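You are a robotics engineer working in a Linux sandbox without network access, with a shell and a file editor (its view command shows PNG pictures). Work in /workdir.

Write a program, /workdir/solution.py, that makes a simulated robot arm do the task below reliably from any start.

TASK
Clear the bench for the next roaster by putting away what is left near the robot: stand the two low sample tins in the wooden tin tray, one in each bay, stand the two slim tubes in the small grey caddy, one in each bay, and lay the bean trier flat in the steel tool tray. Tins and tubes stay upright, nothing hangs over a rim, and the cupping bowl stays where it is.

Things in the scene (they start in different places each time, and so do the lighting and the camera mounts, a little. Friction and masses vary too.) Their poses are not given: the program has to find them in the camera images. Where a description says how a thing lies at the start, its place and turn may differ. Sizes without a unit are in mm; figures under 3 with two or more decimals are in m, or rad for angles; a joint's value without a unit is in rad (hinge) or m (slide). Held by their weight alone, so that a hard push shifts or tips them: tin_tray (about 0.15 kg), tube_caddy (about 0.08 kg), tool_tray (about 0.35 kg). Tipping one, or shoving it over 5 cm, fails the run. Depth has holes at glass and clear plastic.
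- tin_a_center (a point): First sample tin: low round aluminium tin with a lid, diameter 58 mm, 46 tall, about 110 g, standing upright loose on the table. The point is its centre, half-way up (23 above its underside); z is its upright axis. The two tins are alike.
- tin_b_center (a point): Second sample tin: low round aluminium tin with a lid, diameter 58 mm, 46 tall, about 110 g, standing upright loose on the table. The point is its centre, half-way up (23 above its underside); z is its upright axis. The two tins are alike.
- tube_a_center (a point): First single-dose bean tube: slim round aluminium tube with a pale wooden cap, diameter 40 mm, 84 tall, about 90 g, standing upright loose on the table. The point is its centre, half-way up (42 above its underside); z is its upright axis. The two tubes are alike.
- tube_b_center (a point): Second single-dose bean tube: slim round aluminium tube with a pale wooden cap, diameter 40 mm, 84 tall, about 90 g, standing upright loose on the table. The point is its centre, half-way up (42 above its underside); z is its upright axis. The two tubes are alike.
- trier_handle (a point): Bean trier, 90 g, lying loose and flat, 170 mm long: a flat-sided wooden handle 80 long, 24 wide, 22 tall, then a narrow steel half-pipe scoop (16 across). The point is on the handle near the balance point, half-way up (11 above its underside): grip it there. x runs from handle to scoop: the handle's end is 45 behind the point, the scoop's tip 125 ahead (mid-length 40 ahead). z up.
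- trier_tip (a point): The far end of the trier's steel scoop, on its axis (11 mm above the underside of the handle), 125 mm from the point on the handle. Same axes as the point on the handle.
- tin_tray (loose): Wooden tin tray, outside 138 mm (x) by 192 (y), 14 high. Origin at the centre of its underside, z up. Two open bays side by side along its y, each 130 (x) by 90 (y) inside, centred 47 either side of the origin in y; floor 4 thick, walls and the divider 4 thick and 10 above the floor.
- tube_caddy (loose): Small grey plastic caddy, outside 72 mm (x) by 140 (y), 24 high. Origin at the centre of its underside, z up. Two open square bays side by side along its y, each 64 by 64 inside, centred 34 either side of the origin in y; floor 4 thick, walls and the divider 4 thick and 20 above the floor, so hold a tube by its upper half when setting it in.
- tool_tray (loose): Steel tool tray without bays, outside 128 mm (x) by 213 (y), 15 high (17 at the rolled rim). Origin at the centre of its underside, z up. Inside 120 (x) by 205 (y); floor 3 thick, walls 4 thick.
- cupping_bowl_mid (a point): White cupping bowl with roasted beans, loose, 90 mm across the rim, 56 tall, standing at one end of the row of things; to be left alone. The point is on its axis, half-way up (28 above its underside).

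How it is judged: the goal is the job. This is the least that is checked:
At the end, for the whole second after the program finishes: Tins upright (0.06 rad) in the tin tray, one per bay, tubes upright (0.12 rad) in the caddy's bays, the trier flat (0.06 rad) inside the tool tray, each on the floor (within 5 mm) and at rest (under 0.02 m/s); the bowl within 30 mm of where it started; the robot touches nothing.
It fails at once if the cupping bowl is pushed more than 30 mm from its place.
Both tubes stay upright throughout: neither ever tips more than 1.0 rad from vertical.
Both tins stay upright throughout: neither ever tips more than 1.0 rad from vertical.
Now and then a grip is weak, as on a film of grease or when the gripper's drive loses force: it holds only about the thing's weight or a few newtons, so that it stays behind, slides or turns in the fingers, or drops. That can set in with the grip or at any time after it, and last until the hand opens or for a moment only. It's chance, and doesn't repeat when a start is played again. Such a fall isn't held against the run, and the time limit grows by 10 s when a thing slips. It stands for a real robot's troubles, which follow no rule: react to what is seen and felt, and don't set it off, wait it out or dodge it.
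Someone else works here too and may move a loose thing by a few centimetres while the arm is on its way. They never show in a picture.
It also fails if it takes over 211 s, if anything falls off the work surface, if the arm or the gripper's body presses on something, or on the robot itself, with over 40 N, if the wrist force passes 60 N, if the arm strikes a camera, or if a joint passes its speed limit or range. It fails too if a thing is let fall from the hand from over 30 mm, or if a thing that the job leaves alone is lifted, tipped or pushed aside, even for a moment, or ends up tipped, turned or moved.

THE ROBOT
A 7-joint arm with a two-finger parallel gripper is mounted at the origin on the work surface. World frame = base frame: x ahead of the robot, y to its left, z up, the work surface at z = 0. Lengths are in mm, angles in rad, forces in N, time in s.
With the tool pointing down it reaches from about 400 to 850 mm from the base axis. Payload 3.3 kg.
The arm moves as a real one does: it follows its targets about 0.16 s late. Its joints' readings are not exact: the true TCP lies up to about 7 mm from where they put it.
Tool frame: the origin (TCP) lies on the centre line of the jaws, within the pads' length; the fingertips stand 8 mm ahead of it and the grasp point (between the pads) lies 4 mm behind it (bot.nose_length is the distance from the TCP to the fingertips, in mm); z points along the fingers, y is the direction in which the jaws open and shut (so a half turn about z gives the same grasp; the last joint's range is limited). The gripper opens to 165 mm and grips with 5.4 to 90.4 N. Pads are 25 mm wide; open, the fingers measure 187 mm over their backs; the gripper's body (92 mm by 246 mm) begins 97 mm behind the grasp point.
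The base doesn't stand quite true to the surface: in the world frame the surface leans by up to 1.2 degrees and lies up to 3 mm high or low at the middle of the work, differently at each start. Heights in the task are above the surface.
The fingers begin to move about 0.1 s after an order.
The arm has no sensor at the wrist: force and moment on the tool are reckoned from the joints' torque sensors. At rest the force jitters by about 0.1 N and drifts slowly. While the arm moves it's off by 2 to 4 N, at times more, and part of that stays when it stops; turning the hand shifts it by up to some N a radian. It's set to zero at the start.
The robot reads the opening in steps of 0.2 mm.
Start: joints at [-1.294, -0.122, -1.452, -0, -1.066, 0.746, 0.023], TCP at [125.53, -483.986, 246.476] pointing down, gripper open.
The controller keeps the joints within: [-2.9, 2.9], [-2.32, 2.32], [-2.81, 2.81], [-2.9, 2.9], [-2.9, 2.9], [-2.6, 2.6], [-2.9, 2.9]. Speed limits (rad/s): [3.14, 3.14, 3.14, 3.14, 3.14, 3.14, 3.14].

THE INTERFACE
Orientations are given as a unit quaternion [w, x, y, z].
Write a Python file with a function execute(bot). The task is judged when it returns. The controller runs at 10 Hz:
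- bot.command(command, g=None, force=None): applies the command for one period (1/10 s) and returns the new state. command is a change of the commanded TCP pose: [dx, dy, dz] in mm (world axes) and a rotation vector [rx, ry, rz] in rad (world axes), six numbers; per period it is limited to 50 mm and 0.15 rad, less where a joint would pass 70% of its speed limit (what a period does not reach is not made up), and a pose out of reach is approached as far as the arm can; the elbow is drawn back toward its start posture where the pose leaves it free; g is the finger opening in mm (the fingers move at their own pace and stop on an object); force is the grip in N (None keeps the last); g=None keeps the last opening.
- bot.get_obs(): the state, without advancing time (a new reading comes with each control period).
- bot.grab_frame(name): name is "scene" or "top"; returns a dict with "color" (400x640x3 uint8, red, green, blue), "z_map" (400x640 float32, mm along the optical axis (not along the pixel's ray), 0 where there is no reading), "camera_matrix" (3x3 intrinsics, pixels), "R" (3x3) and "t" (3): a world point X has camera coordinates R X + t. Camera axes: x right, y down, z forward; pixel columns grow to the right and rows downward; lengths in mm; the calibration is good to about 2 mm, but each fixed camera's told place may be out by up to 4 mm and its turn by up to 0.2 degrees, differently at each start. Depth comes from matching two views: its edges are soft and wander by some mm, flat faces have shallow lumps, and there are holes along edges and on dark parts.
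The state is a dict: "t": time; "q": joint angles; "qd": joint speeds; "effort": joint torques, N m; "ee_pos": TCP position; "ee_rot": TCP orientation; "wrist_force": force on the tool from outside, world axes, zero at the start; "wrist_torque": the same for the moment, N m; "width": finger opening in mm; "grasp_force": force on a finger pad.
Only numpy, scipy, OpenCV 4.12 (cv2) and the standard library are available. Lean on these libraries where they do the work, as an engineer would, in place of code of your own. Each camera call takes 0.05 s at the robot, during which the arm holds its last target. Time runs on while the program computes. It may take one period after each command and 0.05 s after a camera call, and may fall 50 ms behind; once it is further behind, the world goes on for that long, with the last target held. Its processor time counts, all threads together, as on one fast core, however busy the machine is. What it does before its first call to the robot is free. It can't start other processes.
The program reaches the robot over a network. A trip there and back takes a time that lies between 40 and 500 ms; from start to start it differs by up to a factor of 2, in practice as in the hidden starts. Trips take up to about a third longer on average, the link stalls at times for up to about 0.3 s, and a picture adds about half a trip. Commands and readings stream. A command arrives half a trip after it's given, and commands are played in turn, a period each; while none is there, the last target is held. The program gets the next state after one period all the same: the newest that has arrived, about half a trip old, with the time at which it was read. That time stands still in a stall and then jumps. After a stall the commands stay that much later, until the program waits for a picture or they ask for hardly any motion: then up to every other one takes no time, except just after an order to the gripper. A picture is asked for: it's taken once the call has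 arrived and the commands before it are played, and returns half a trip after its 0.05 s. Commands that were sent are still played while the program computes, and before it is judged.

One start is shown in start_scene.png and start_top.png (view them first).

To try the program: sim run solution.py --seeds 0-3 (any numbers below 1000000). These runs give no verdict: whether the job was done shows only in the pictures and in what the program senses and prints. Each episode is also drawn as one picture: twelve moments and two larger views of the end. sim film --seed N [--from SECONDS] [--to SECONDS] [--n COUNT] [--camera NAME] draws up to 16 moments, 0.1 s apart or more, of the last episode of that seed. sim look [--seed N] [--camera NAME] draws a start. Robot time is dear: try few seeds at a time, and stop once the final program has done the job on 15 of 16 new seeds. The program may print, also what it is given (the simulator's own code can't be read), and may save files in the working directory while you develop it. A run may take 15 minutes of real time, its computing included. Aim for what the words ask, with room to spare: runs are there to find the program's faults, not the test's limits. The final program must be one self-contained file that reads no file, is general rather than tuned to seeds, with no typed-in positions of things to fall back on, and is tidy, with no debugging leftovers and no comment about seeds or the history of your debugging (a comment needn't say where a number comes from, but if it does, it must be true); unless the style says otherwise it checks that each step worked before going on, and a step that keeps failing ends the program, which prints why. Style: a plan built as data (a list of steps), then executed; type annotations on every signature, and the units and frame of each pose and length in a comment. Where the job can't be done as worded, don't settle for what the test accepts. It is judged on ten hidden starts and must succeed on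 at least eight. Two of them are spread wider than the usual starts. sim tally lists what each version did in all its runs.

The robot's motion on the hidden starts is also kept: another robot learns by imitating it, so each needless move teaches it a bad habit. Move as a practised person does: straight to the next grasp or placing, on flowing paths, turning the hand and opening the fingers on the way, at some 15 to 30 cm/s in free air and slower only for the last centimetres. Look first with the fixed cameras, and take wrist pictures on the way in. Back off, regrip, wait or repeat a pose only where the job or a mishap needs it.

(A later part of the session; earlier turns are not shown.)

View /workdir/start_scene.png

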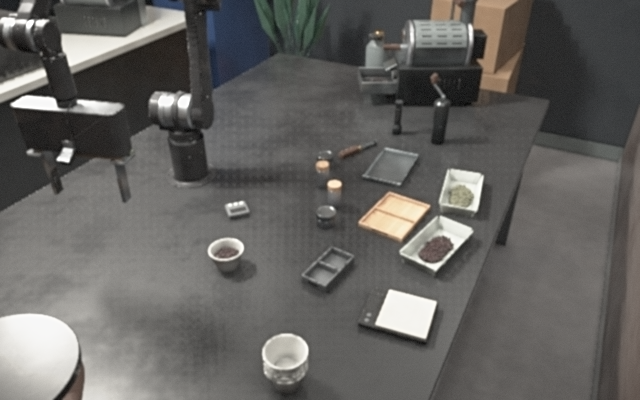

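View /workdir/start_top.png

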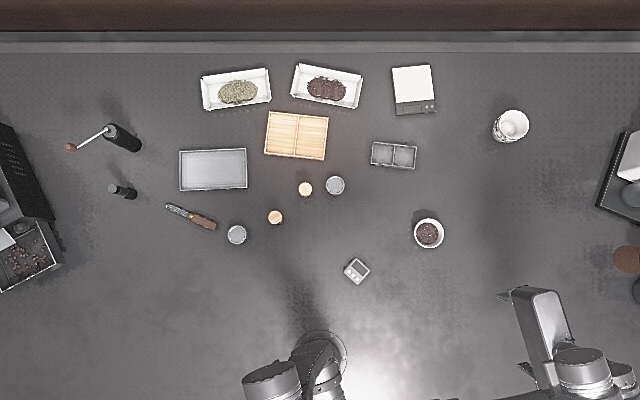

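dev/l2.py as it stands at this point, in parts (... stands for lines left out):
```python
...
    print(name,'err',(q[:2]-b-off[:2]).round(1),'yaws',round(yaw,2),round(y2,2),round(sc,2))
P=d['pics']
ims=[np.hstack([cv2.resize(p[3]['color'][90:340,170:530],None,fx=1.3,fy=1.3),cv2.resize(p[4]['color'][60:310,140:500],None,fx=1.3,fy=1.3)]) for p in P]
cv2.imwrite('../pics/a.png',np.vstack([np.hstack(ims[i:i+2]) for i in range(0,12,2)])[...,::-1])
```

```bash
cd /workdir/dev; python3 - <<'E'
from common import *
for k in range(12): print((load(k)['obs']['ee_pos']-[125.53,-483.986,246.476]).round(1),end=' ')
s=open('p1.py').read()
s=s.replace("0.08 if kind.bays else 0.16","0.055 if kind.bays else 0.13")
s=s.replace('''            u, v = np.rint(-cue.points @ turn(yaw).T / MAP_STEP).astype(int).T
            np.add.at(images, (names.index(cue.feature), v, u), cue.weight / len(u))
''','''            cells = -cue.points @ turn(yaw).T / MAP_STEP
            for corner in product((0, 1), repeat=2):
                u, v = (np.floor(cells) + corner).astype(int).T
                share = (1 - abs(cells[:, 0] - u)) * (1 - abs(cells[:, 1] - v))
                np.add.at(images, (names.index(cue.feature), v, u), share * cue.weight / len(u))
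''')
s=s.replace("from typing","from itertools import permutations, product\nfrom typing")
s=s.replace('''    for step in (2.0, 1.2, 0.5):''','''    for step in (2.0, 2.0, 1.1, 0.5):''')
s=s.replace('''            elif name == "warm":''','''            elif name == "edges":
                red, blue = self.color[..., 0], self.color[..., 2]
                image = cv2.merge(directions(np.log(self.grey + 30), 0.03)
                                  + directions((red - blue) / (red + blue + 40), 0.025))
            elif name == "warm":''')
s=s.replace('''class View:''','''def directions(image: Array, soft: float) -> list[Array]:
    """An image's gradient, scaled to unit length where it is well above soft (per pixel)."""
    image = cv2.GaussianBlur(image, (0, 0), 0.7)
    du, dv = (cv2.Sobel(image, cv2.CV_32F, *order, scale=0.125) for order in ((1, 0), (0, 1)))
    length = np.sqrt(du * du + dv * dv + soft ** 2)
    return [du / length, dv / length]


class View:''')
s=s.replace("from scipy import fft, ndimage","from scipy import fft")
open('p1.py','w').write(s)
E
cat > p2.py <<'E'


# ---------------------------------------------------------------- the bench

NUDGE = 64.0  # mm: how far from its last known place a thing is first looked for


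@dataclass(eq=False)
class Thing:
    kind: Kind
    pose: Array
    lift: float = 0.0  # mm: height of its underside
    holder: Thing | None = None  # the container that it has been put in
    bay: float = 0.0  # mm along the holder's y
    felt_floor: bool = False  # the hand felt it meet the holder's floor
    checked: bool = False  # the top camera has seen it in its bay
    lost: bool = False  # its pose is not known
    edges: tuple[Array, Array] | None = None  # side view: points (mm, its frame) and their edge directions

    def outline(self) -> Array:
        """World xy, mm."""
        return placed(self.kind.outline, self.pose)[0]

    def local(self, xy: Array) -> Array:
        """World xy in the thing's frame, mm."""
        return (xy - self.pose[:2]) @ turn(self.pose[2])

    def bay_centre(self, bay: float) -> Array:
        """World xy, mm."""
        return self.pose[:2] + bay * turn(self.pose[2])[:, 1]

    def covers(self, xy: Array, margin: float = 0.0) -> Array:
        """Whether world points lie within margin (mm) of the thing's footprint."""
        local = self.local(xy)
        if self.kind.period == 0:
            return np.linalg.norm(local, axis=-1) < self.kind.outline.max() + margin
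        return ((local > self.kind.outline.min(axis=0) - margin)
                & (local < self.kind.outline.max(axis=0) + margin)).all(axis=-1)


def bay_half_size(container: Kind) -> Array:
    """Half the inner size of one bay, along the container's x and y, in mm."""
    half = container.outline.max(axis=0) - 4
    return half - (0, abs(container.bays[0]) + 2) if len(container.bays) == 2 and False else np.array(
        [half[0], half[1] - abs(container.bays[0])])


def play(item: Thing, container: Thing, bay: float) -> float:
    """The least gap (mm) between an item and the walls of a bay; negative if it reaches past them."""
    return float((bay_half_size(container.kind) - abs(container.local(item.outline()) - (0, bay))).min())


class Bench:
    """What is known about the things on the bench."""

    def __init__(self, top: View, hand: Array) -> None:
        """Find everything in the first top picture; hand is the TCP (mm, world) at that time."""
        self.eye = top.eye
        self.surface = Surface(top.surface.slope, top.surface.middle)
        self.things: list[Thing] = []
        finder = Finder(top, self.surface)
        for kind in dict.fromkeys(SCENE):
            fits = finder.candidates(kind, SCENE.count(kind) + 3)
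            for pose, score in fits:
                if (score > kind.min_score and len(self.of(kind)) < SCENE.count(kind)
                        and not any(thing.covers(pose[:2]) for thing in self.things)):
                    self.things.append(Thing(kind, pose))
            if len(self.of(kind)) < SCENE.count(kind) and kind is not BOWL:
                raise StepFailed(f"could not find every {kind.name}")
        # Depth gives the lean well but not the level, which is close to zero at the middle of the work.
        self.surface.middle = np.mean([thing.pose[:2] for thing in self.things], axis=0)
        self.clutter = self.find_clutter(top, hand)

    def of(self, kind: Kind) -> list[Thing]:
        return [thing for thing in self.things if thing.kind is kind]

    def find_clutter(self, top: View, hand: Array) -> Array:
        """Points (world x, y and height, mm) on whatever else stands on the bench."""
        height = cv2.medianBlur(top.height, 5)
        raised = cv2.morphologyEx((height > 13).astype(np.uint8), cv2.MORPH_OPEN, np.ones((3, 3)))
        points = np.dstack([top.cloud[..., :2], height])[::2, ::2][raised[::2, ::2] > 0]
        xy = points[:, :2]
        along = np.clip(xy @ hand[:2] / (hand[:2] @ hand[:2]), 0, 1)
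        keep = (np.hypot(*(xy - along[:, None] * hand[:2]).T) > 210) & (np.hypot(*xy.T) < 1050) & (xy[:, 0] > 0)
        keep &= points[:, 2] < 400
        for thing in self.things:
            keep &= ~thing.covers(xy, 16)
        return points[keep]

    def obstacles(self, without: Thing | None = None) -> Array:
        """Points (world x, y and height, mm) on the top of everything but one thing."""
        parts = [self.clutter]
        for thing in self.things:
            if thing is not without and not thing.lost:
                xy = thing.outline()
                if len(thing.kind.bays) == 2:
                    half = thing.kind.outline[:, 0].max()
                    xy = np.vstack([xy, placed(line(-half, 0, half, 0), thing.pose)[0]])
                parts.append(np.c_[xy, np.full(len(xy), thing.lift + thing.kind.height)])
        return np.vstack(parts)

    def floor_at(self, xy: Array) -> float:
        """Height (mm) of what a thing at world xy would stand on."""
        return max([thing.kind.floor for thing in self.things if thing.covers(xy)], default=0.0)

    def shift(self, thing: Thing, pose: Array) -> None:
        """Give a thing a new pose, taking along what it holds."""
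        for item in self.things:
            if item.holder is thing:
                item.pose = np.r_[placed(thing.local(item.pose[None, :2]), pose)[0, 0],
                                  item.pose[2] + pose[2] - thing.pose[2]]
        thing.pose = pose

    def free_poses(self, thing: Thing, poses: Array) -> Array:
        """Whether each pose is clear of the thing's twin."""
        free = np.ones(len(poses), bool)
        for twin in self.of(thing.kind):
            if twin is not thing and not twin.lost:
                free &= ~twin.covers(poses[:, :2], 10)
        return free

    # ---- from above

    def shaded(self, hand: Array, xy: Array) -> bool:
        """Whether the arm, with its TCP at hand (mm, world), hides any of the points xy from above."""
        wrist = hand + (0, 0, 370)
        for a, b, radius in ((hand + (0, 0, 100), wrist, 105.0), (wrist, np.array([0.0, 0.0, 620.0]), 45.0)):
            centres = np.linspace(a, b, 12)
            scale = self.eye[2] / (self.eye[2] - centres[:, 2])
            spots = self.eye[:2] + (centres[:, :2] - self.eye[:2]) * scale[:, None]
            if (cdist(xy, spots) < radius * scale).any():
                return True
        return False

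    def survey(self, top: View, in_hand: Thing | None = None) -> list[Thing]:
        """Update the things from a top picture; returns those that were seen."""
        finder = Finder(top, self.surface)
        overhead = cv2.dilate((top.height > 125).astype(np.float32), np.ones((5, 5)))
        seen, missing = [], []
        for thing in self.things:
            if thing is in_hand or (not thing.lost and finder.read(
                    overhead, thing.outline()[None], thing.kind.height).mean() > 0.1):
                continue
            found = not thing.lost and self.refit(finder, thing, 12.0)
            (seen if found else missing).append(thing)
        for thing in missing:
            was_lost = thing.lost
            if (not was_lost and self.refit(finder, thing, NUDGE)) or self.search(finder, thing):
                seen.append(thing)
            else:
                thing.lost = was_lost or thing.kind in GRIPS
        return seen

    def refit(self, finder: Finder, thing: Thing, reach: float) -> bool:
        """Look for a thing within reach (mm) of its pose."""
        kind = thing.kind

        def score(poses: Array) -> Array:
            return finder.score(kind, poses, thing.lift)

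        poses = pose_grid(thing.pose, reach, 4.0, reach / 160 if kind.period else 0.0, 0.06)
        poses = poses[self.free_poses(thing, poses)]
        if not len(poses):
            return False
        pose, best = refine(score, poses[score(poses).argmax()], kind.period > 0)
        if best < kind.min_score or not finder.height_fits(kind, pose, thing.lift):
            return False
        self.shift(thing, pose)
        return True

    def search(self, finder: Finder, thing: Thing) -> bool:
        """Look for an item anywhere within reach."""
        if thing.kind in GRIPS:
            for pose, score in finder.candidates(thing.kind, 4):
                if score > thing.kind.min_score and self.free_poses(thing, pose[None])[0]:
                    thing.pose, thing.lift, thing.lost = pose, self.floor_at(pose[:2]), False
                    thing.felt_floor = False
                    return True
        return False

    # ---- from the side, where the arm doesn't hide the thing under the hand

    def silhouette(self, side: View, thing: Thing, grow: int) -> Array:
        """Mask of a thing in the side view, grown by some pixels."""
        xy = thing.outline()
        pixels = np.vstack([side.project(xy, self.surface.z(xy) + thing.lift + height)
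                            for height in (0.0, thing.kind.height)])
        mask = np.zeros(side.grey.shape, np.uint8)
        cv2.fillConvexPoly(mask, cv2.convexHull(np.rint(pixels).astype(np.int32)), 1)
        return cv2.dilate(mask, np.ones((2 * grow + 1, 2 * grow + 1))) > 0

    def in_front(self, side: View, thing: Thing) -> Array:
        """Mask of the side view's pixels that show something well above a thing."""
        return cv2.dilate((side.height > thing.lift + thing.kind.height + 28).astype(np.float32), np.ones((3, 3)))

    def memorise(self, side: View, things: list[Thing]) -> None:
        """Keep the strongest edges of things whose poses are known, to find them again by."""
        edges = side.feature("edges")
        strength = (edges ** 2).sum(axis=2)
        masks = {thing: self.silhouette(side, thing, 2) for thing in self.things if not thing.lost}
        distance = {thing: np.linalg.norm(thing.pose[:2] - side.eye[:2]) for thing in masks}
        for thing in things:
            mask = masks[thing] & (self.in_front(side, thing) == 0) & (strength > 0.4)
            for other in masks:
                if other.holder is thing or (distance[other] < distance[thing] and not other.kind.bays):
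                    mask &= ~masks[other]
            v, u = np.nonzero(mask)
            if len(u) < 30:
                thing.edges = None
                continue
            v, u = (a[np.linspace(0, len(a) - 1, min(len(a), 160)).astype(int)] for a in (v, u))
            rays = np.c_[u, v, np.ones(len(u))] @ np.linalg.inv(side.intrinsics).T @ side.rotation
            level = self.surface.z(thing.pose[:2]) + thing.lift + thing.kind.height / 2
            xy = side.eye[:2] + rays[:, :2] * ((level - side.eye[2]) / rays[:, 2:])
            thing.edges = (thing.local(xy), edges[v, u])

    def track(self, side: View, thing: Thing) -> bool:
        """Follow a thing in a side picture in case it has been moved; False if it can't be made out."""
        if thing.edges is None:
            return False
        points, wanted = thing.edges
        energy = (wanted ** 2).sum(axis=1)
        clear = 1 - self.in_front(side, thing)

        def score(poses: Array) -> Array:
            level = self.surface.z(poses[:, :2]) + thing.lift + thing.kind.height / 2
            pixels = side.project(placed(points, poses), np.repeat(level[:, None], len(points), axis=1))
            shown = sample(clear, pixels)
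            match = np.einsum("pnc,nc->pn", sample(side.feature("edges"), pixels), wanted)
            return (match * shown).sum(axis=1) / np.maximum(shown @ energy, 0.5 * energy.sum())

        unmoved = best = score(thing.pose[None])[0]
        pose = thing.pose
        if unmoved < 0.85:
            poses = pose_grid(thing.pose, NUDGE, 4.0, 0.42 if thing.kind.period else 0.0, 0.07)
            poses = poses[self.free_poses(thing, poses)]
            pose, best = refine(score, poses[score(poses).argmax()], thing.kind.period > 0)
        if best > 0.6 and best > unmoved + 0.1:
            print(f"The {thing.kind.name} has been moved by {np.hypot(*(pose - thing.pose)[:2]):.0f} mm.")
            self.shift(thing, pose)
            return True
        return unmoved > 0.5 and best < unmoved + 0.1


# ---------------------------------------------------------------- the arm
# A hand pose is (x, y, z of the TCP in mm, world; yaw, pitch in rad). At zero pitch the fingers point
# down, and the jaws open along the direction yaw + pi/2. A positive pitch swings the fingertips
# toward the direction yaw.

PERIOD = 0.1  # s
TRAVEL_SPEED, RISE_SPEED, DESCENT_SPEED, LANDING_SPEED = 280.0, 200.0, 160.0, 40.0  # mm/s
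TURN_SPEED = 1.2  # rad/s
MIN_RADIUS = 410.0  # mm: paths keep this far from the base axis
WRIST_RANGE = 2.3  # rad: yaw is kept this close to the direction from the base to the hand
GRIP_FORCE = 18.0  # N
BUMP_FORCE = 22.0  # N: a change of wrist force that stops any move
BLEND = np.hanning(8)[1:-1] / np.hanning(8).sum()  # smoothing over periods; it rounds a path's corners


@dataclass(frozen=True)
class Leg:
    """A straight piece of a path."""
    goal: Array  # hand pose
    speed: float  # mm/s
    opening: float | None = None  # mm, ordered on the way


def bearing(xy: Array) -> float:
    """Direction (rad) from the base axis to a world point."""
    return float(np.arctan2(xy[1], xy[0]))


def around_base(points: Array) -> Array:
    """A path's points (mm, world), pushed out where they come too near to the base axis."""
    radius = np.hypot(points[:, 0], points[:, 1])
    result = points.copy()
    result[:, :2] *= (np.maximum(radius, min(MIN_RADIUS, radius[0], radius[-1])) / radius)[:, None]
    return result


class Arm:
    """Streams smooth paths to the robot and keeps track of the commanded pose."""

    def __init__(self, bot: Any) -> None:
        self.bot = bot
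        self.state = bot.get_obs()
        self.lean = Rotation.identity()  # of the work surface
        self.adopt_reading()
        self.synced = False

    def adopt_reading(self) -> None:
        """Take the measured pose for the commanded one."""
        self.rotation = Rotation.from_quat(np.roll(self.state["ee_rot"], -1))
        axes = (self.lean.inv() * self.rotation).as_matrix()
        yaw, here = np.arctan2(axes[1, 1], axes[0, 1]) - np.pi / 2, bearing(self.state["ee_pos"])
        pitch = np.arcsin(axes[:2, 2] @ turn(yaw)[:, 0])
        self.pose = np.r_[self.state["ee_pos"], here + wrap(yaw - here), pitch]

    def step(self, pose: Array, opening: float | None = None) -> None:
        """Command a hand pose and a finger opening (mm) for one period."""
        rotation = self.lean * Rotation.from_euler("ZY", [pose[3], np.pi - pose[4]])
        change = np.r_[pose[:3] - self.pose[:3], (rotation * self.rotation.inv()).as_rotvec()]
        self.state = self.bot.command(change, g=opening, force=GRIP_FORCE)
        self.pose, self.rotation = pose.copy(), rotation

    def hold(self, done: Callable[[], bool], seconds: float, opening: float | None = None) -> bool:
        """Stay put until a condition holds; False if it doesn't in time."""
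        for _ in range(round(seconds / PERIOD)):
            if done():
                return True
            self.step(self.pose, opening)
        return done()

    def move(self, legs: list[Leg], stop: Callable[[], bool] = lambda: False) -> bool:
        """Follow the legs in one flowing move; False if the stop condition ended it early."""
        times, poses, orders = [0.0], [self.pose], []
        for leg in legs:
            orders.append((times[-1], leg.opening))
            points = around_base(np.linspace(poses[-1], leg.goal, 13))
            for change, point in zip(np.diff(points, axis=0), points[1:]):
                times.append(times[-1] + max(np.linalg.norm(change[:3]) / leg.speed,
                                             np.linalg.norm(change[3:]) / TURN_SPEED, 1e-6))
                poses.append(point)
        ticks = np.arange(2 - len(BLEND), np.ceil(times[-1] / PERIOD) + len(BLEND)) * PERIOD
        path = np.array([np.convolve(np.interp(ticks, times, axis), BLEND, "valid") for axis in np.array(poses).T]).T
        calm = self.state["wrist_force"].copy()
        for tick, pose in zip(ticks[len(BLEND) // 2:], path):
            if np.linalg.norm(self.state["wrist_force"] - calm) > BUMP_FORCE and not stop():
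                self.give_way()
                raise Mishap("the hand bumped into something")
            if stop():
                return False
            due = [opening for start, opening in orders if opening is not None and start <= tick]
            self.velocity = pose - self.pose
            self.step(pose, due[-1] if due else None)
        return True

    def brake(self) -> None:
        """Come to rest after a move that was ended early."""
        for share in (0.65, 0.3):
            self.step(self.pose + share * self.velocity)

    def give_way(self) -> None:
        """Take the target back to where the hand is, so that it stops pressing."""
        self.step(np.r_[self.pose[:3] + np.clip(self.state["ee_pos"] - self.pose[:3], -28, 28), self.pose[3:]])

    def picture(self, camera: str) -> View:
        view = View(self.bot.grab_frame(camera))
        self.state = self.bot.get_obs()
        return view

    def sync(self) -> None:
        """After a picture, when no command is pending: match the pose kept here to the robot's."""
        if not self.synced or np.linalg.norm(self.state["ee_pos"] - self.pose[:3]) > 10:
            since = self.state["t"]
            if self.hold(lambda: self.state["t"] > since and abs(self.state["qd"]).max() < 0.012, 2.0):
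                self.adopt_reading()
                self.synced = True
E
cat > p3.py <<'E'


# ---------------------------------------------------------------- the job

@dataclass(frozen=True)
class Grip:
    container: Kind
    width: float  # mm between the pads
    tips: float  # mm: the fingertips above the item's underside
    reach: float  # mm: how far the item extends from the grasp point


GRIPS = {TIN: Grip(TIN_TRAY, 58, 17, 29), TUBE: Grip(CADDY, 40, 44, 20), TRIER: Grip(TOOL_TRAY, 24, 5, 125)}
TRIER_MIDDLE = 40.0  # mm along the trier's x, from its grasp point to mid-length
FINGER = (12.5, 11.0)  # mm: half its width, and its thickness
BODY = (60.0, 123.0, 109.0)  # mm: half sizes across and along the jaws (with a margin across); height over the tips
HEADROOM = 28.0  # mm over whatever the hand or its load passes
RELEASE_GAP = 8.0  # mm that each finger opens to let go
MAX_FAILURES = 4  # per step


@dataclass(frozen=True)
class Step:
    action: str  # "pick", "place" or "inspect"
    item: Thing | None = None
    container: Thing | None = None
    bay: float = 0.0  # mm along the container's y

    def __str__(self) -> str:
        return f"{self.action} the {self.item.kind.name if self.item else 'result'}"


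@dataclass(frozen=True)
class Grasp:
    item: Thing
    hand: Array  # hand pose commanded at the grasp
    source: Array  # the item's pose at the grasp
    tcp_height: float  # mm: the TCP above the item's underside


class HandEye:
    """The offset (mm, world xy) from where the hand is sent to where the top camera would see it.

    The jaws centre an item along their own direction and leave it where it was across them, so where
    it ends up is a linear function of that offset. A Kalman filter learns it from each placing.
    """

    def __init__(self) -> None:
        self.offset = np.zeros(2)
        self.covariance = np.eye(2) * 5.0 ** 2
        self.noise = np.eye(2) * 1.8 ** 2

    @staticmethod
    def landing(grasp: Grasp, yaw: float) -> tuple[Array, Array]:
        """(a, H): let go at yaw (rad), the item lands at the commanded xy + a + H offset (mm, world)."""
        carried = np.outer(turn(yaw)[:, 0], turn(grasp.hand[3])[:, 0])
        return carried @ (grasp.source[:2] - grasp.hand[:2]), np.eye(2) - carried

    def gain(self, h: Array) -> Array:
        return self.covariance @ h.T @ np.linalg.inv(h @ self.covariance @ h.T + self.noise)

    def spread(self, direction: Array) -> float:
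        """Standard deviation (mm) of the hand's place relative to a thing, along a direction."""
        return float(np.sqrt(direction @ self.covariance @ direction + 2.5 ** 2))

    def learn(self, h: Array, measured: Array) -> None:
        """Take in a measurement (mm, world) of H offset, unless it is wildly off."""
        surprise = measured - h @ self.offset
        if surprise @ np.linalg.solve(h @ self.covariance @ h.T + self.noise, surprise) < 20:
            gain = self.gain(h)
            self.offset = self.offset + gain @ surprise
            self.covariance = (np.eye(2) - gain @ h) @ self.covariance + np.eye(2) * 0.5 ** 2


def room(obstacles: Array, xy: Array, yaw: float, tips: float, opening: float) -> float:
    """Least sideways gap (mm) between the obstacles and a hand at world xy with its tips at a height (mm)."""
    local = abs((obstacles[:, :2] - xy) @ turn(yaw))
    gap = 60.0
    for half, above in (((FINGER[0], opening / 2 + FINGER[1]), tips - 5), (BODY[:2], tips + BODY[2] - 20)):
        beyond = local[obstacles[:, 2] > above] - half
        gaps = np.hypot(*np.maximum(beyond, 0).T) + np.minimum(beyond.max(axis=1), 0)
        gap = min(gap, gaps.min(initial=gap))
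    return gap


def nearby(obstacles: Array, xy: Array) -> Array:
    """The obstacle points that a hand at world xy (mm) could touch."""
    return obstacles[np.hypot(*(obstacles[:, :2] - xy).T) < 190]


class Job:
    def __init__(self, bot: Any) -> None:
        self.arm = Arm(bot)
        self.nose = float(bot.nose_length)  # mm from the TCP to the fingertips
        self.home = self.arm.pose.copy()
        top, side = self.arm.picture("top"), self.arm.picture("scene")
        self.bench = Bench(top, self.home[:3])
        self.bench.memorise(side, self.bench.things)
        slope = self.bench.surface.slope
        self.arm.lean = Rotation.from_rotvec([slope[1], -slope[0], 0])
        self.hand_eye = HandEye()
        self.grasp: Grasp | None = None
        # For items not yet seen in their bays: H, and the landing place without the offset (mm, holder's frame).
        self.landings: dict[Thing, tuple[Array, Array]] = {}

    # ---- planning

    def make_plan(self) -> list[Step]:
        """Steps for all that is still to be put away, in the order with the least travel."""
        bench = self.bench
        items = [thing for thing in bench.things if thing.kind in GRIPS and thing.holder is None]
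        choices = []
        for kind, grip in GRIPS.items():
            container = bench.of(grip.container)[0]
            taken = [thing.bay for thing in bench.things if thing.holder is container]
            mine = [item for item in items if item.kind is kind]
            free = [bay for bay in container.kind.bays if bay not in taken]
            choices.append([[Step("place", item, container, bay) for item, bay in zip(mine, bays)]
                            for bays in permutations(free)])
        tightness = {item: self.choose_grasp(item)[2] for item in items}
        hides = {(container, bay, item): bench.shaded(np.r_[item.pose[:2], 110], container.bay_centre(bay)[None])
                 for container in bench.things for bay in container.kind.bays for item in items}

        def cost(order: tuple[Step, ...]) -> float:
            total, here = 0.0, self.arm.pose[:2]
            calibrated = sum(thing.checked for thing in bench.things)
            unseen: list[Step] = []
            for step in order:
                still_hidden = [done for done in unseen if hides[done.container, done.bay, step.item]]
                calibrated += len(unseen) - len(still_hidden)
                unseen = still_hidden + ([step] if step.item.kind is TIN else [])
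                goal = step.container.bay_centre(step.bay)
                total += dist(here, step.item.pose[:2]) + dist(step.item.pose[:2], goal)
                here = goal
                # The tins have the most play, so they go first and calibrate the hand for the rest.
                if calibrated == 0:
                    total += 60 * tightness[step.item] + {TIN: 0, TRIER: 500, TUBE: 1500}[step.item.kind]
                elif calibrated == 1 and step.item.kind is TUBE:
                    total += 300
                if any(other.covers(step.container.bay_centre(step.bay), 25) for other in items
                       if other is not step.item and other in [s.item for s in order[order.index(step):]]):
                    total += 5000
            return total

        order = min((order for parts in product(*choices) for order in permutations(sum(parts, []))), key=cost)
        return [step for place in order for step in (Step("pick", place.item), place)] + [Step("inspect")]

    def yaw_choices(self, xy: Array, axis: float | None) -> Array:
        """Yaws (rad) that the wrist can take at world xy: any, or those along an axis (rad)."""
        here = bearing(xy)
        if axis is None:
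            turns = wrap(self.arm.pose[3] - bearing(self.arm.pose)) + np.arange(-12, 13) * 0.13
        else:
            turns = wrap(axis - here, np.pi) + np.array([-np.pi, 0, np.pi])
        return here + turns[abs(turns) <= WRIST_RANGE]

    def turning_cost(self, xy: Array, yaw: float) -> float:
        """Grows with the turn of the wrist that a yaw (rad) at world xy takes."""
        wrist = yaw - bearing(xy)
        return 0.5 * abs(wrist - (self.arm.pose[3] - bearing(self.arm.pose))) + 0.15 * abs(wrist)

    def choose_grasp(self, item: Thing) -> tuple[float, float, float]:
        """Yaw (rad) and opening (mm) that keep the fingers clear of the item and its neighbours, and their cost."""
        grip, xy = GRIPS[item.kind], item.pose[:2]
        obstacles = nearby(self.bench.obstacles(item), xy)
        options = []
        for yaw in self.yaw_choices(xy, item.pose[2] if item.kind.period else None):
            spread = self.hand_eye.spread(turn(yaw)[:, 1])
            for gap in (6.0, 9.0, 12.0, 16.0, 21.0):
                opening = grip.width + 2 * gap
                outside = room(obstacles, xy, yaw, item.lift + grip.tips, opening)
                risk = np.exp(-gap / spread) + np.exp(-outside / spread)
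                options.append((yaw, opening, 30 * risk + 0.03 * gap + self.turning_cost(xy, yaw)))
        return min(options, key=lambda option: option[2])

    def choose_release(self, step: Step) -> tuple[Array, float]:
        """Where the held item should stand (its pose) and the hand's yaw (rad) for that."""
        grasp, container, hand_eye = self.grasp, step.container, self.hand_eye
        grip, centre = GRIPS[step.item.kind], container.bay_centre(step.bay)
        obstacles = nearby(self.bench.obstacles(step.item), centre)
        axes = turn(container.pose[2])
        slack = bay_half_size(container.kind) - grip.width / 2
        options = []
        for yaw in self.yaw_choices(centre, container.pose[2] + np.pi / 2 if step.item.kind.period else None):
            pose = np.r_[centre, grasp.source[2] + yaw - grasp.hand[3]]
            cost = self.turning_cost(centre, yaw)
            if step.item.kind is TRIER:
                pose[:2] -= TRIER_MIDDLE * turn(pose[2])[:, 0]
            else:
                h = hand_eye.landing(grasp, yaw)[1]
                miss = np.sqrt(np.diag(axes.T @ (h @ hand_eye.covariance @ h.T + hand_eye.noise) @ axes))
                unlearnt = np.trace((np.eye(2) - hand_eye.gain(h) @ h) @ hand_eye.covariance)
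                outside = room(obstacles, centre, yaw, container.kind.floor + grip.tips, grip.width + 2 * RELEASE_GAP)
                cost += (20 * np.exp(-slack / miss).sum() + 0.03 * unlearnt
                         + 30 * np.exp(-outside / hand_eye.spread(turn(yaw)[:, 1])))
            options.append((pose, yaw, cost))
        return min(options, key=lambda option: option[2])[:2]

    # ---- moving

    def clear_z(self, path: Array, opening: float, target: Thing | None = None) -> float:
        """TCP z (mm, world) at which the hand and its load pass over everything along a path (world xy)."""
        held = self.grasp.item if self.grasp else None
        obstacles = self.bench.obstacles(held)
        distance = cdist(obstacles[:, :2], path).min(axis=1)
        reach = max(opening / 2 + FINGER[1], GRIPS[held.kind].reach if held else 0)
        below_fingers = obstacles[distance < reach + 42, 2].max(initial=10)
        below_body = obstacles[distance < np.hypot(*BODY[:2]) + 25, 2].max(initial=0) - BODY[2] + self.nose
        hang = self.grasp.tcp_height if self.grasp else self.nose
        return float(self.bench.surface.z(path).max() + max(below_fingers + hang, below_body) + HEADROOM)

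    def route(self, xy: Array, yaw: float, opening: float | None = None, z: float | None = None) -> list[Leg]:
        """Legs up, across and down to a hover over world xy (mm), or to a given TCP z (mm, world) there."""
        start = self.arm.pose
        span = opening or self.arm.state["width"]
        path = around_base(np.linspace(start[:2], xy, 30))
        cruise = self.clear_z(path, span)
        hover = self.clear_z(xy[None], span) if z is None else z
        legs = [Leg(np.r_[start[:2], max(start[2], cruise), start[3:]], RISE_SPEED),
                Leg(np.r_[xy, max(hover, cruise), yaw, 0], TRAVEL_SPEED, opening)]
        return legs + [Leg(np.r_[xy, hover, yaw, 0], DESCENT_SPEED)]

    def travel(self, legs: list[Leg]) -> None:
        """Move, watching that the held item stays in the hand."""
        if not self.arm.move(legs, self.hand_empty):
            self.arm.brake()
        self.check_held()

    def hand_empty(self) -> bool:
        """Whether an item that should be held has left the fingers."""
        return self.grasp is not None and self.arm.state["width"] < GRIPS[self.grasp.item.kind].width - 7

    def check_held(self) -> None:
        if self.hand_empty():
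            grasp, self.grasp = self.grasp, None
            if dist(self.arm.state["ee_pos"][:2], grasp.hand[:2]) > 45:
                grasp.item.pose[:2], grasp.item.lost = self.arm.state["ee_pos"][:2], True
            raise Mishap(f"the {grasp.item.kind.name} slipped out of the fingers")

    def lower(self, goal: Array, slow_from: float, touch: float) -> float | None:
        """Go straight down to a hand pose, slowly for the last slow_from mm.

        Returns the TCP z (mm, world) at which the upward force rose by touch (N), if it did on the way.
        """
        arm = self.arm
        calm = arm.state["wrist_force"][2]
        above = np.r_[goal[:2], arm.pose[2], goal[3:]]
        legs = [Leg(above, DESCENT_SPEED)] if dist(above[:2], arm.pose[:2]) > 5 or abs(goal - arm.pose)[3] > 0.1 else []
        legs += [Leg(np.r_[goal[:2], min(goal[2] + slow_from, arm.pose[2]), goal[3:]], DESCENT_SPEED),
                 Leg(goal, LANDING_SPEED)]
        if arm.move(legs, lambda: arm.state["wrist_force"][2] - calm > touch or self.hand_empty()):
            return None
        z = arm.state["ee_pos"][2]
        arm.give_way()
        self.check_held()
        return z

    def set_down(self, goal: Array, slow_from: float) -> float:
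        """Lower the held item until it is borne; returns how far (mm) above the goal hand pose that was."""
        arm = self.arm
        calm = arm.state["wrist_force"][2]

        def borne() -> bool:
            return arm.state["wrist_force"][2] - calm > 3.5

        z = self.lower(goal - (0, 0, 1.5, 0, 0), slow_from, 7.0)
        if z is None:
            arm.hold(lambda: borne() or arm.state["ee_pos"][2] < arm.pose[2] + 0.8, 1.5)
            while not borne() and arm.pose[2] > goal[2] - 9 and not self.hand_empty():
                arm.step(arm.pose - (0, 0, 0.8, 0, 0))
            z = arm.state["ee_pos"][2]
            if z > arm.pose[2] + 4:
                arm.step(np.r_[arm.pose[:2], z - 2, arm.pose[3:]])
            self.check_held()
        return z - goal[2]

    def release(self, width: float) -> None:
        """Open the fingers a little way from an item's width (mm)."""
        arm = self.arm
        if not arm.hold(lambda: arm.state["width"] > width + 3, 2.5, width + 2 * RELEASE_GAP):
            raise StepFailed("the fingers do not open")
        self.grasp = None

    # ---- looking

    def look_from_above(self) -> list[Thing]:
        """Update the bench from a top picture, check the items that were put away and learn from them."""
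        bench = self.bench
        seen = bench.survey(self.arm.picture("top"), self.grasp.item if self.grasp else None)
        for item in bench.things:
            if item.kind not in GRIPS or (item not in seen and not item.lost):
                continue
            if item in self.landings:
                h, landing = self.landings.pop(item)
                if item.felt_floor and not item.lost:
                    self.hand_eye.learn(h, item.pose[:2] - placed(landing[None], item.holder.pose)[0, 0])
            container = bench.of(GRIPS[item.kind].container)[0]
            bay = max(container.kind.bays, key=lambda y: play(item, container, y))
            # An item that leans on a rim can seem to be inside, so one that was not set down needs more play.
            item.checked = not item.lost and play(item, container, bay) > (-3 if item.felt_floor else 7)
            item.holder, item.bay = (container if item.checked else None), bay
        return seen

    def step_aside(self, points: Array) -> None:
        """Take the arm the shortest way out of the top camera's view of some world xy points (mm)."""
        arm, z = self.arm, 170.0
        spots = [radius * turn(angle)[:, 0] for angle in np.arange(-1.4, 1.41, 0.07) for radius in (430, 520, 610)]
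        for xy in sorted(spots, key=lambda spot: dist(spot, arm.pose[:2])):
            if not self.bench.shaded(np.r_[xy, z], points) and self.clear_z(xy[None], arm.state["width"]) <= z + 40:
                break
        else:
            xy = self.home[:2]
        yaw = arm.pose[3] + bearing(xy) - bearing(arm.pose)
        self.travel(self.route(xy, yaw, z=max(z, self.clear_z(xy[None], arm.state["width"]))))

    def resurvey(self, points: Array) -> None:
        """Look afresh, with both cameras, at the bench around some world xy points (mm)."""
        self.step_aside(np.vstack([xy + ring(70, 8) for xy in points]))
        seen = self.look_from_above()
        self.bench.memorise(self.arm.picture("scene"), seen)

    def hover(self, target: Thing, aim: Callable[[], tuple[Array, float, float | None]]) -> None:
        """Go over a thing and make sure that it is still where it was; aim gives xy (mm), yaw and opening."""
        bench, arm = self.bench, self.arm
        for _ in range(2):
            self.travel(self.route(*aim()))
            if any(not bench.shaded(arm.pose[:3], item.pose[None, :2]) for item in self.landings):
                self.look_from_above()
            side = arm.picture("scene")
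            arm.sync()
            self.check_held()
            held = self.grasp.item if self.grasp else None
            for thing in bench.things:
                if (thing is not target and thing is not held and thing.holder is None and not thing.lost
                        and cdist(thing.outline(), arm.pose[None, :2]).min() < 120):
                    bench.track(side, thing)
            if bench.track(side, target) or _ == 1:
                return
            print(f"The {target.kind.name} can't be made out from the side; looking from above.")
            self.resurvey(target.pose[None, :2])
            if target.lost or (target.holder and not self.grasp):
                raise Mishap(f"the {target.kind.name} is not where it was")

    # ---- the steps

    def pick(self, step: Step) -> None:
        arm, item, grip = self.arm, step.item, GRIPS[step.item.kind]

        def aim() -> tuple[Array, float, float]:
            return (item.pose[:2] - self.hand_eye.offset, *self.choose_grasp(item)[:2])

        self.hover(item, aim)
        xy, yaw, opening = aim()
        base = float(self.bench.surface.z(xy)) + item.lift  # mm, world: the item's underside
        goal = np.r_[xy, base + grip.tips + self.nose, yaw, 0]
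        arm.opening = opening
        calm = arm.state["wrist_force"][2]
        z = self.lower(goal, 12.0, 9.0)
        if item.kind is TRIER and z is None:
            # The fingertips come close enough to the surface to touch it.
            arm.hold(lambda: arm.state["wrist_force"][2] - calm > 5 or arm.state["ee_pos"][2] < goal[2] + 1, 1.5)
            z = arm.state["ee_pos"][2] if arm.state["wrist_force"][2] - calm > 5 else None
        if z is not None:
            if z > goal[2] + 9:
                item.edges = None
                raise Mishap(f"a finger came down on something beside the {item.kind.name}")
            arm.step(np.r_[xy, z + 2.5, yaw, 0])
        for width in np.arange(opening - 9, grip.width - 5, -9):
            arm.step(arm.pose, width)
        arm.hold(lambda: arm.state["grasp_force"] > 0.5 * GRIP_FORCE or arm.state["width"] < grip.width - 7, 1.2, 0.0)
        if abs(arm.state["width"] - grip.width) > 6:
            reason = f"the fingers closed to {arm.state['width']:.0f} mm at the {item.kind.name}"
            arm.hold(lambda: arm.state["width"] > opening - 3, 1.5, opening)
            item.edges = None
            raise Mishap(reason)
        self.grasp = Grasp(item, arm.pose.copy(), item.pose.copy(), arm.pose[2] - base)

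    def place(self, step: Step) -> None:
        arm, item, container, grasp = self.arm, step.item, step.container, self.grasp
        grip = GRIPS[item.kind]

        def aim() -> tuple[Array, float, None]:
            pose, yaw = self.choose_release(step)
            carried, h = self.hand_eye.landing(grasp, yaw)
            return pose[:2] - carried - h @ self.hand_eye.offset, yaw, None

        self.hover(container, aim)
        pose, (xy, yaw, _) = self.choose_release(step)[0], aim()
        floor = container.kind.floor
        goal = np.r_[xy, self.bench.surface.z(xy) + floor + grasp.tcp_height, yaw, 0]
        early = self.set_down(goal, container.kind.height - floor + 2)
        if early > 13:
            self.put_back()
            raise Mishap(f"the {item.kind.name} met something {early:.0f} mm above the floor of its bay")
        self.release(grip.width)
        item.pose, item.lift, item.holder, item.bay = pose, floor, container, step.bay
        item.felt_floor, item.checked, item.edges = early < 6, False, None
        carried, h = self.hand_eye.landing(grasp, yaw)
        self.landings[item] = (h, container.local(xy + carried))

    def put_back(self) -> None:
        """Stand the held item where it came from, to be gripped afresh."""
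        grasp = self.grasp
        self.travel(self.route(grasp.hand[:2], grasp.hand[3]))
        self.set_down(grasp.hand, 35.0)
        self.release(GRIPS[grasp.item.kind].width)

    def inspect(self, step: Step) -> None:
        items = [thing for thing in self.bench.things if thing.kind in GRIPS]
        self.step_aside(np.vstack([item.outline() for item in items if not item.checked] or [items[0].outline()]))
        self.look_from_above()
        for item in items:
            if not item.checked:
                raise Mishap(f"a {item.kind.name} is not seen in its place")

    def recover(self) -> None:
        """Get back to an empty hand and a known place for every item."""
        if self.grasp:
            self.put_back()
        for everywhere in (False, True):
            lost = [thing for thing in self.bench.things if thing.lost]
            if lost:
                self.resurvey(np.array([thing.pose[:2] for thing in (self.bench.things if everywhere else lost)]))
        for thing in self.bench.things:
            if thing.lost:
                raise StepFailed(f"a {thing.kind.name} is nowhere to be found")

    def run(self) -> None:
        actions = {"pick": self.pick, "place": self.place, "inspect": self.inspect}
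        failures: Counter[tuple[str, Thing | None]] = Counter()
        plan = self.make_plan()
        while plan:
            step = plan.pop(0)
            try:
                actions[step.action](step)
            except Mishap as mishap:
                print(f"Could not {step}: {mishap}.")
                failures[step.action, step.item] += 1
                if failures[step.action, step.item] >= MAX_FAILURES:
                    raise StepFailed(f"could not {step} in {MAX_FAILURES} tries: {mishap}") from mishap
                self.recover()
                plan = self.make_plan()


def execute(bot: Any) -> None:
    for kind in SCENE:
        templates(kind)
    try:
        Job(bot).run()
        print("Done: every item was seen in its place.")
    except StepFailed as failure:
        print(f"Stopped: {failure}.")
E
python3 - <<'E'
s=open('p1.py').read()+open('p2.py').read()+open('p3.py').read()
s=s.replace("from dataclasses import dataclass, field","from collections import Counter\nfrom dataclasses import dataclass").replace("from typing","from math import dist\nfrom typing").replace("from scipy.spatial.t","from scipy.spatial.distance import cdist\nfrom scipy.spatial.t")
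s=s.replace('''    """A step did not work; the message says why."""
''','''    """The job cannot go on; the message says why."""


class Mishap(StepFailed):
    """A step did not work, but may be tried again."""
''')
s=s.replace('''    half = container.outline.max(axis=0) - 4
    return half - (0, abs(container.bays[0]) + 2) if len(container.bays) == 2 and False else np.array(
        [half[0], half[1] - abs(container.bays[0])])
''','''    return container.outline.max(axis=0) - 4 - (0, abs(container.bays[0]))
''')
s=s.replace('''        arm.opening = opening
''','').replace("z = self.lower(goal, 12.0, 9.0)","z = self.lower(goal, 12.0, 9.0, opening)")
s=s.replace("def lower(self, goal: Array, slow_from: float, touch: float)","def lower(self, goal: Array, slow_from: float, touch: float, opening: float | None = None)")
s=s.replace("[Leg(above, DESCENT_SPEED)] if","[Leg(above, DESCENT_SPEED, opening)] if").replace("goal[3:]], DESCENT_SPEED),\n                 Leg(goal","goal[3:]], DESCENT_SPEED, opening),\n                 Leg(goal")
s=s.replace("        self.synced = False\n","        self.synced = False\n        self.velocity = np.zeros(5)  # change of hand pose in the last period of a move\n")
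open('../solution.py','w').write(s)
E
cat > t2.py <<'E'
import sys;sys.path.insert(0,'/workdir')
from common import *
from solution import *
import time,copy
for k in SCENE: templates(k)
for k in range(12):
    d=load(k);t=time.process_time();B=Bench(View(d['top']),d['obs']['ee_pos']);B.memorise(View(d['scene']),B.things);F=Finder(View(d['top2']),B.surface)
    print(k,round(time.process_time()-t,2),[(x.kind.name[:4],round(float(F.score(x.kind,x.pose)[0]),2),x.edges and len(x.edges[0])) for x in B.things],len(B.clutter))
d=pickle.load(open('../runs/0.pkl','rb'));P=d['pics']
B=Bench(View(P[0][4]),P[0][1][:3]);B.memorise(View(P[0][3]),B.things)
ims=[]
for p in P:
    v=View(p[4]);im=p[4]['color'].copy()
    for x in range(250,900,20):
        for y in range(-600,600,20):
            if B.shaded(p[1][:3],np.array([[x,y]])): cv2.circle(im,tuple(v.project(np.array([[x,y]],float),np.zeros(1))[0].astype(int)),1,(255,0,0))
    if p is P[0]:
        for u in v.project(B.clutter[:,:2],B.clutter[:,2]): im[int(u[1]),int(u[0])]=(0,255,0)
    ims.append(im)
cv2.imwrite('../pics/a.png',np.vstack([np.hstack(ims[i:i+3]) for i in range(0,12,3)])[...,::-1])
rng=np.random.default_rng(0)
for p in P[1:]:
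    v=View(p[3]);out=[]
    for th in B.things:
        q=th.pose.copy();a=rng.uniform(0,6.3);th.pose=q+[35*np.cos(a),35*np.sin(a),.15*(th.kind.period>0)]
        t=time.process_time();import io,contextlib
        with contextlib.redirect_stdout(io.StringIO()): ok=B.track(v,th)
        out.append(f"{th.kind.name[:4]} {int(ok)} {dist(th.pose[:2],q[:2]):.1f} {time.process_time()-t:.2f}s");th.pose=q
    print(p[0],out)
E
python3 t2.py
```

View /workdir/pics/a.png

```text
[ 1.   2.7 -2.6] [-0.5  1.4 -1.3] [ 1.2  1.9 -1.3] [ 1.1  2.7 -2.6] [ 0.2  2.4 -2.6] [ 0.2  2.5 -2.6] [-0.7  2.2 -2.6] [ 1.   2.7 -2.6] [-0.7  2.2 -2.6] [ 0.4  1.7 -2.6] [-0.7  2.3 -2.6] [ 1.4  1.4 -2.6] 0 0.98 [('tin ', 0.91, 160), ('tool', 0.6, 160), ('cadd', 0.77, 160), ('bowl', 0.87, 160), ('tube', 0.93, 160), ('tube', 0.88, 160), ('tin', 0.92, 160), ('tin', 0.9, 160), ('trie', 0.66, 160)] 2702
1 0.89 [('tin ', 0.88, 160), ('tool', 0.61, 160), ('cadd', 0.67, 160), ('bowl', 0.87, 160), ('tube', 0.96, 160), ('tube', 0.89, 160), ('tin', 0.94, 160), ('tin', 0.88, 160), ('trie', 0.6, 160)] 2945
2 0.74 [('tin ', 0.91, 160), ('tool', 0.64, 160), ('cadd', 0.76, 160), ('bowl', 0.89, 160), ('tube', 0.9, 160), ('tube', 0.88, 160), ('tin', 0.89, 160), ('tin', 0.87, 160), ('trie', 0.75, 160)] 2940
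3 0.58 [('tin ', 0.95, 160), ('tool', 0.59, 160), ('cadd', 0.69, 160), ('bowl', 0.84, 160), ('tube', 0.93, 160), ('tube', 0.89, 160), ('tin', 0.9, 160), ('tin', 0.88, 160), ('trie', 0.76, 160)] 3145
4 0.56 [('tin ', 0.89, 160), ('tool', 0.63, 160), ('cadd', 0.67, 160), ('bowl', 0.88, 160), ('tube', 0.92, 160), ('tube', 0.86, 160), ('tin', 0.92, 160), ('tin', 0.88, 160), ('trie', 0.64, 160)] 3110
5 0.53 [('tin ', 0.95, 160), ('tool', 0.58, 160), ('cadd', 0.71, 160), ('bowl', 0.9, 160), ('tube', 0.94, 160), ('tube', 0.91, 160), ('tin', 0.9, 160), ('tin', 0.86, 160), ('trie', 0.82, 160)] 2785
6 0.54 [('tin ', 0.87, 160), ('tool', 0.63, 160), ('cadd', 0.76, 160), ('bowl', 0.84, 160), ('tube', 0.91, 160), ('tube', 0.83, 160), ('tin', 0.89, 160), ('tin', 0.89, 160), ('trie', 0.62, 160)] 2974
7 0.54 [('tin ', 0.79, 160), ('tool', 0.61, 160), ('cadd', 0.75, 160), ('bowl', 0.88, 160), ('tube', 0.93, 160), ('tube', 0.85, 160), ('tin', 0.93, 160), ('tin', 0.91, 160), ('trie', 0.73, 160)] 3145
8 0.53 [('tin ', 0.99, 160), ('tool', 0.59, 160), ('cadd', 0.73, 160), ('bowl', 0.89, 160), ('tube', 0.91, 160), ('tube', 0.86, 160), ('tin', 0.95, 160), ('tin', 0.91, 160), ('trie', 0.67, 160)] 2908
9 0.53 [('tin ', 0.97, 160), ('tool', 0.62, 160), ('cadd', 0.78, 160), ('bowl', 0.87, 160), ('tube', 0.93, 160), ('tube', 0.9, 160), ('tin', 0.92, 160), ('tin', 0.87, 160), ('trie', 0.76, 160)] 2859
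10 0.55 [('tin ', 0.96, 160), ('tool', 0.5, 160), ('cadd', 0.78, 160), ('bowl', 0.88, 160), ('tube', 0.89, 160), ('tube', 0.9, 160), ('tin', 0.89, 160), ('tin', 0.9, 160), ('trie', 0.59, 160)] 2954
11 0.58 [('tin ', 0.81, 160), ('tool', 0.56, 160), ('cadd', 0.73, 160), ('bowl', 0.89, 160), ('tube', 0.93, 160), ('tube', 0.9, 160), ('tin', 0.92, 160), ('tin', 0.92, 160), ('trie', 0.65, 160)] 3198
Traceback (most recent call last):
  File "/workdir/dev/t2.py", line 18, in <module>
    for u in v.project(B.clutter[:,:2],B.clutter[:,2]): im[int(u[1]),int(u[0])]=(0,255,0)
                                                        ~~^^^^^^^^^^^^^^^^^^^^^
IndexError: index 640 is out of bounds for axis 1 with size 640
```

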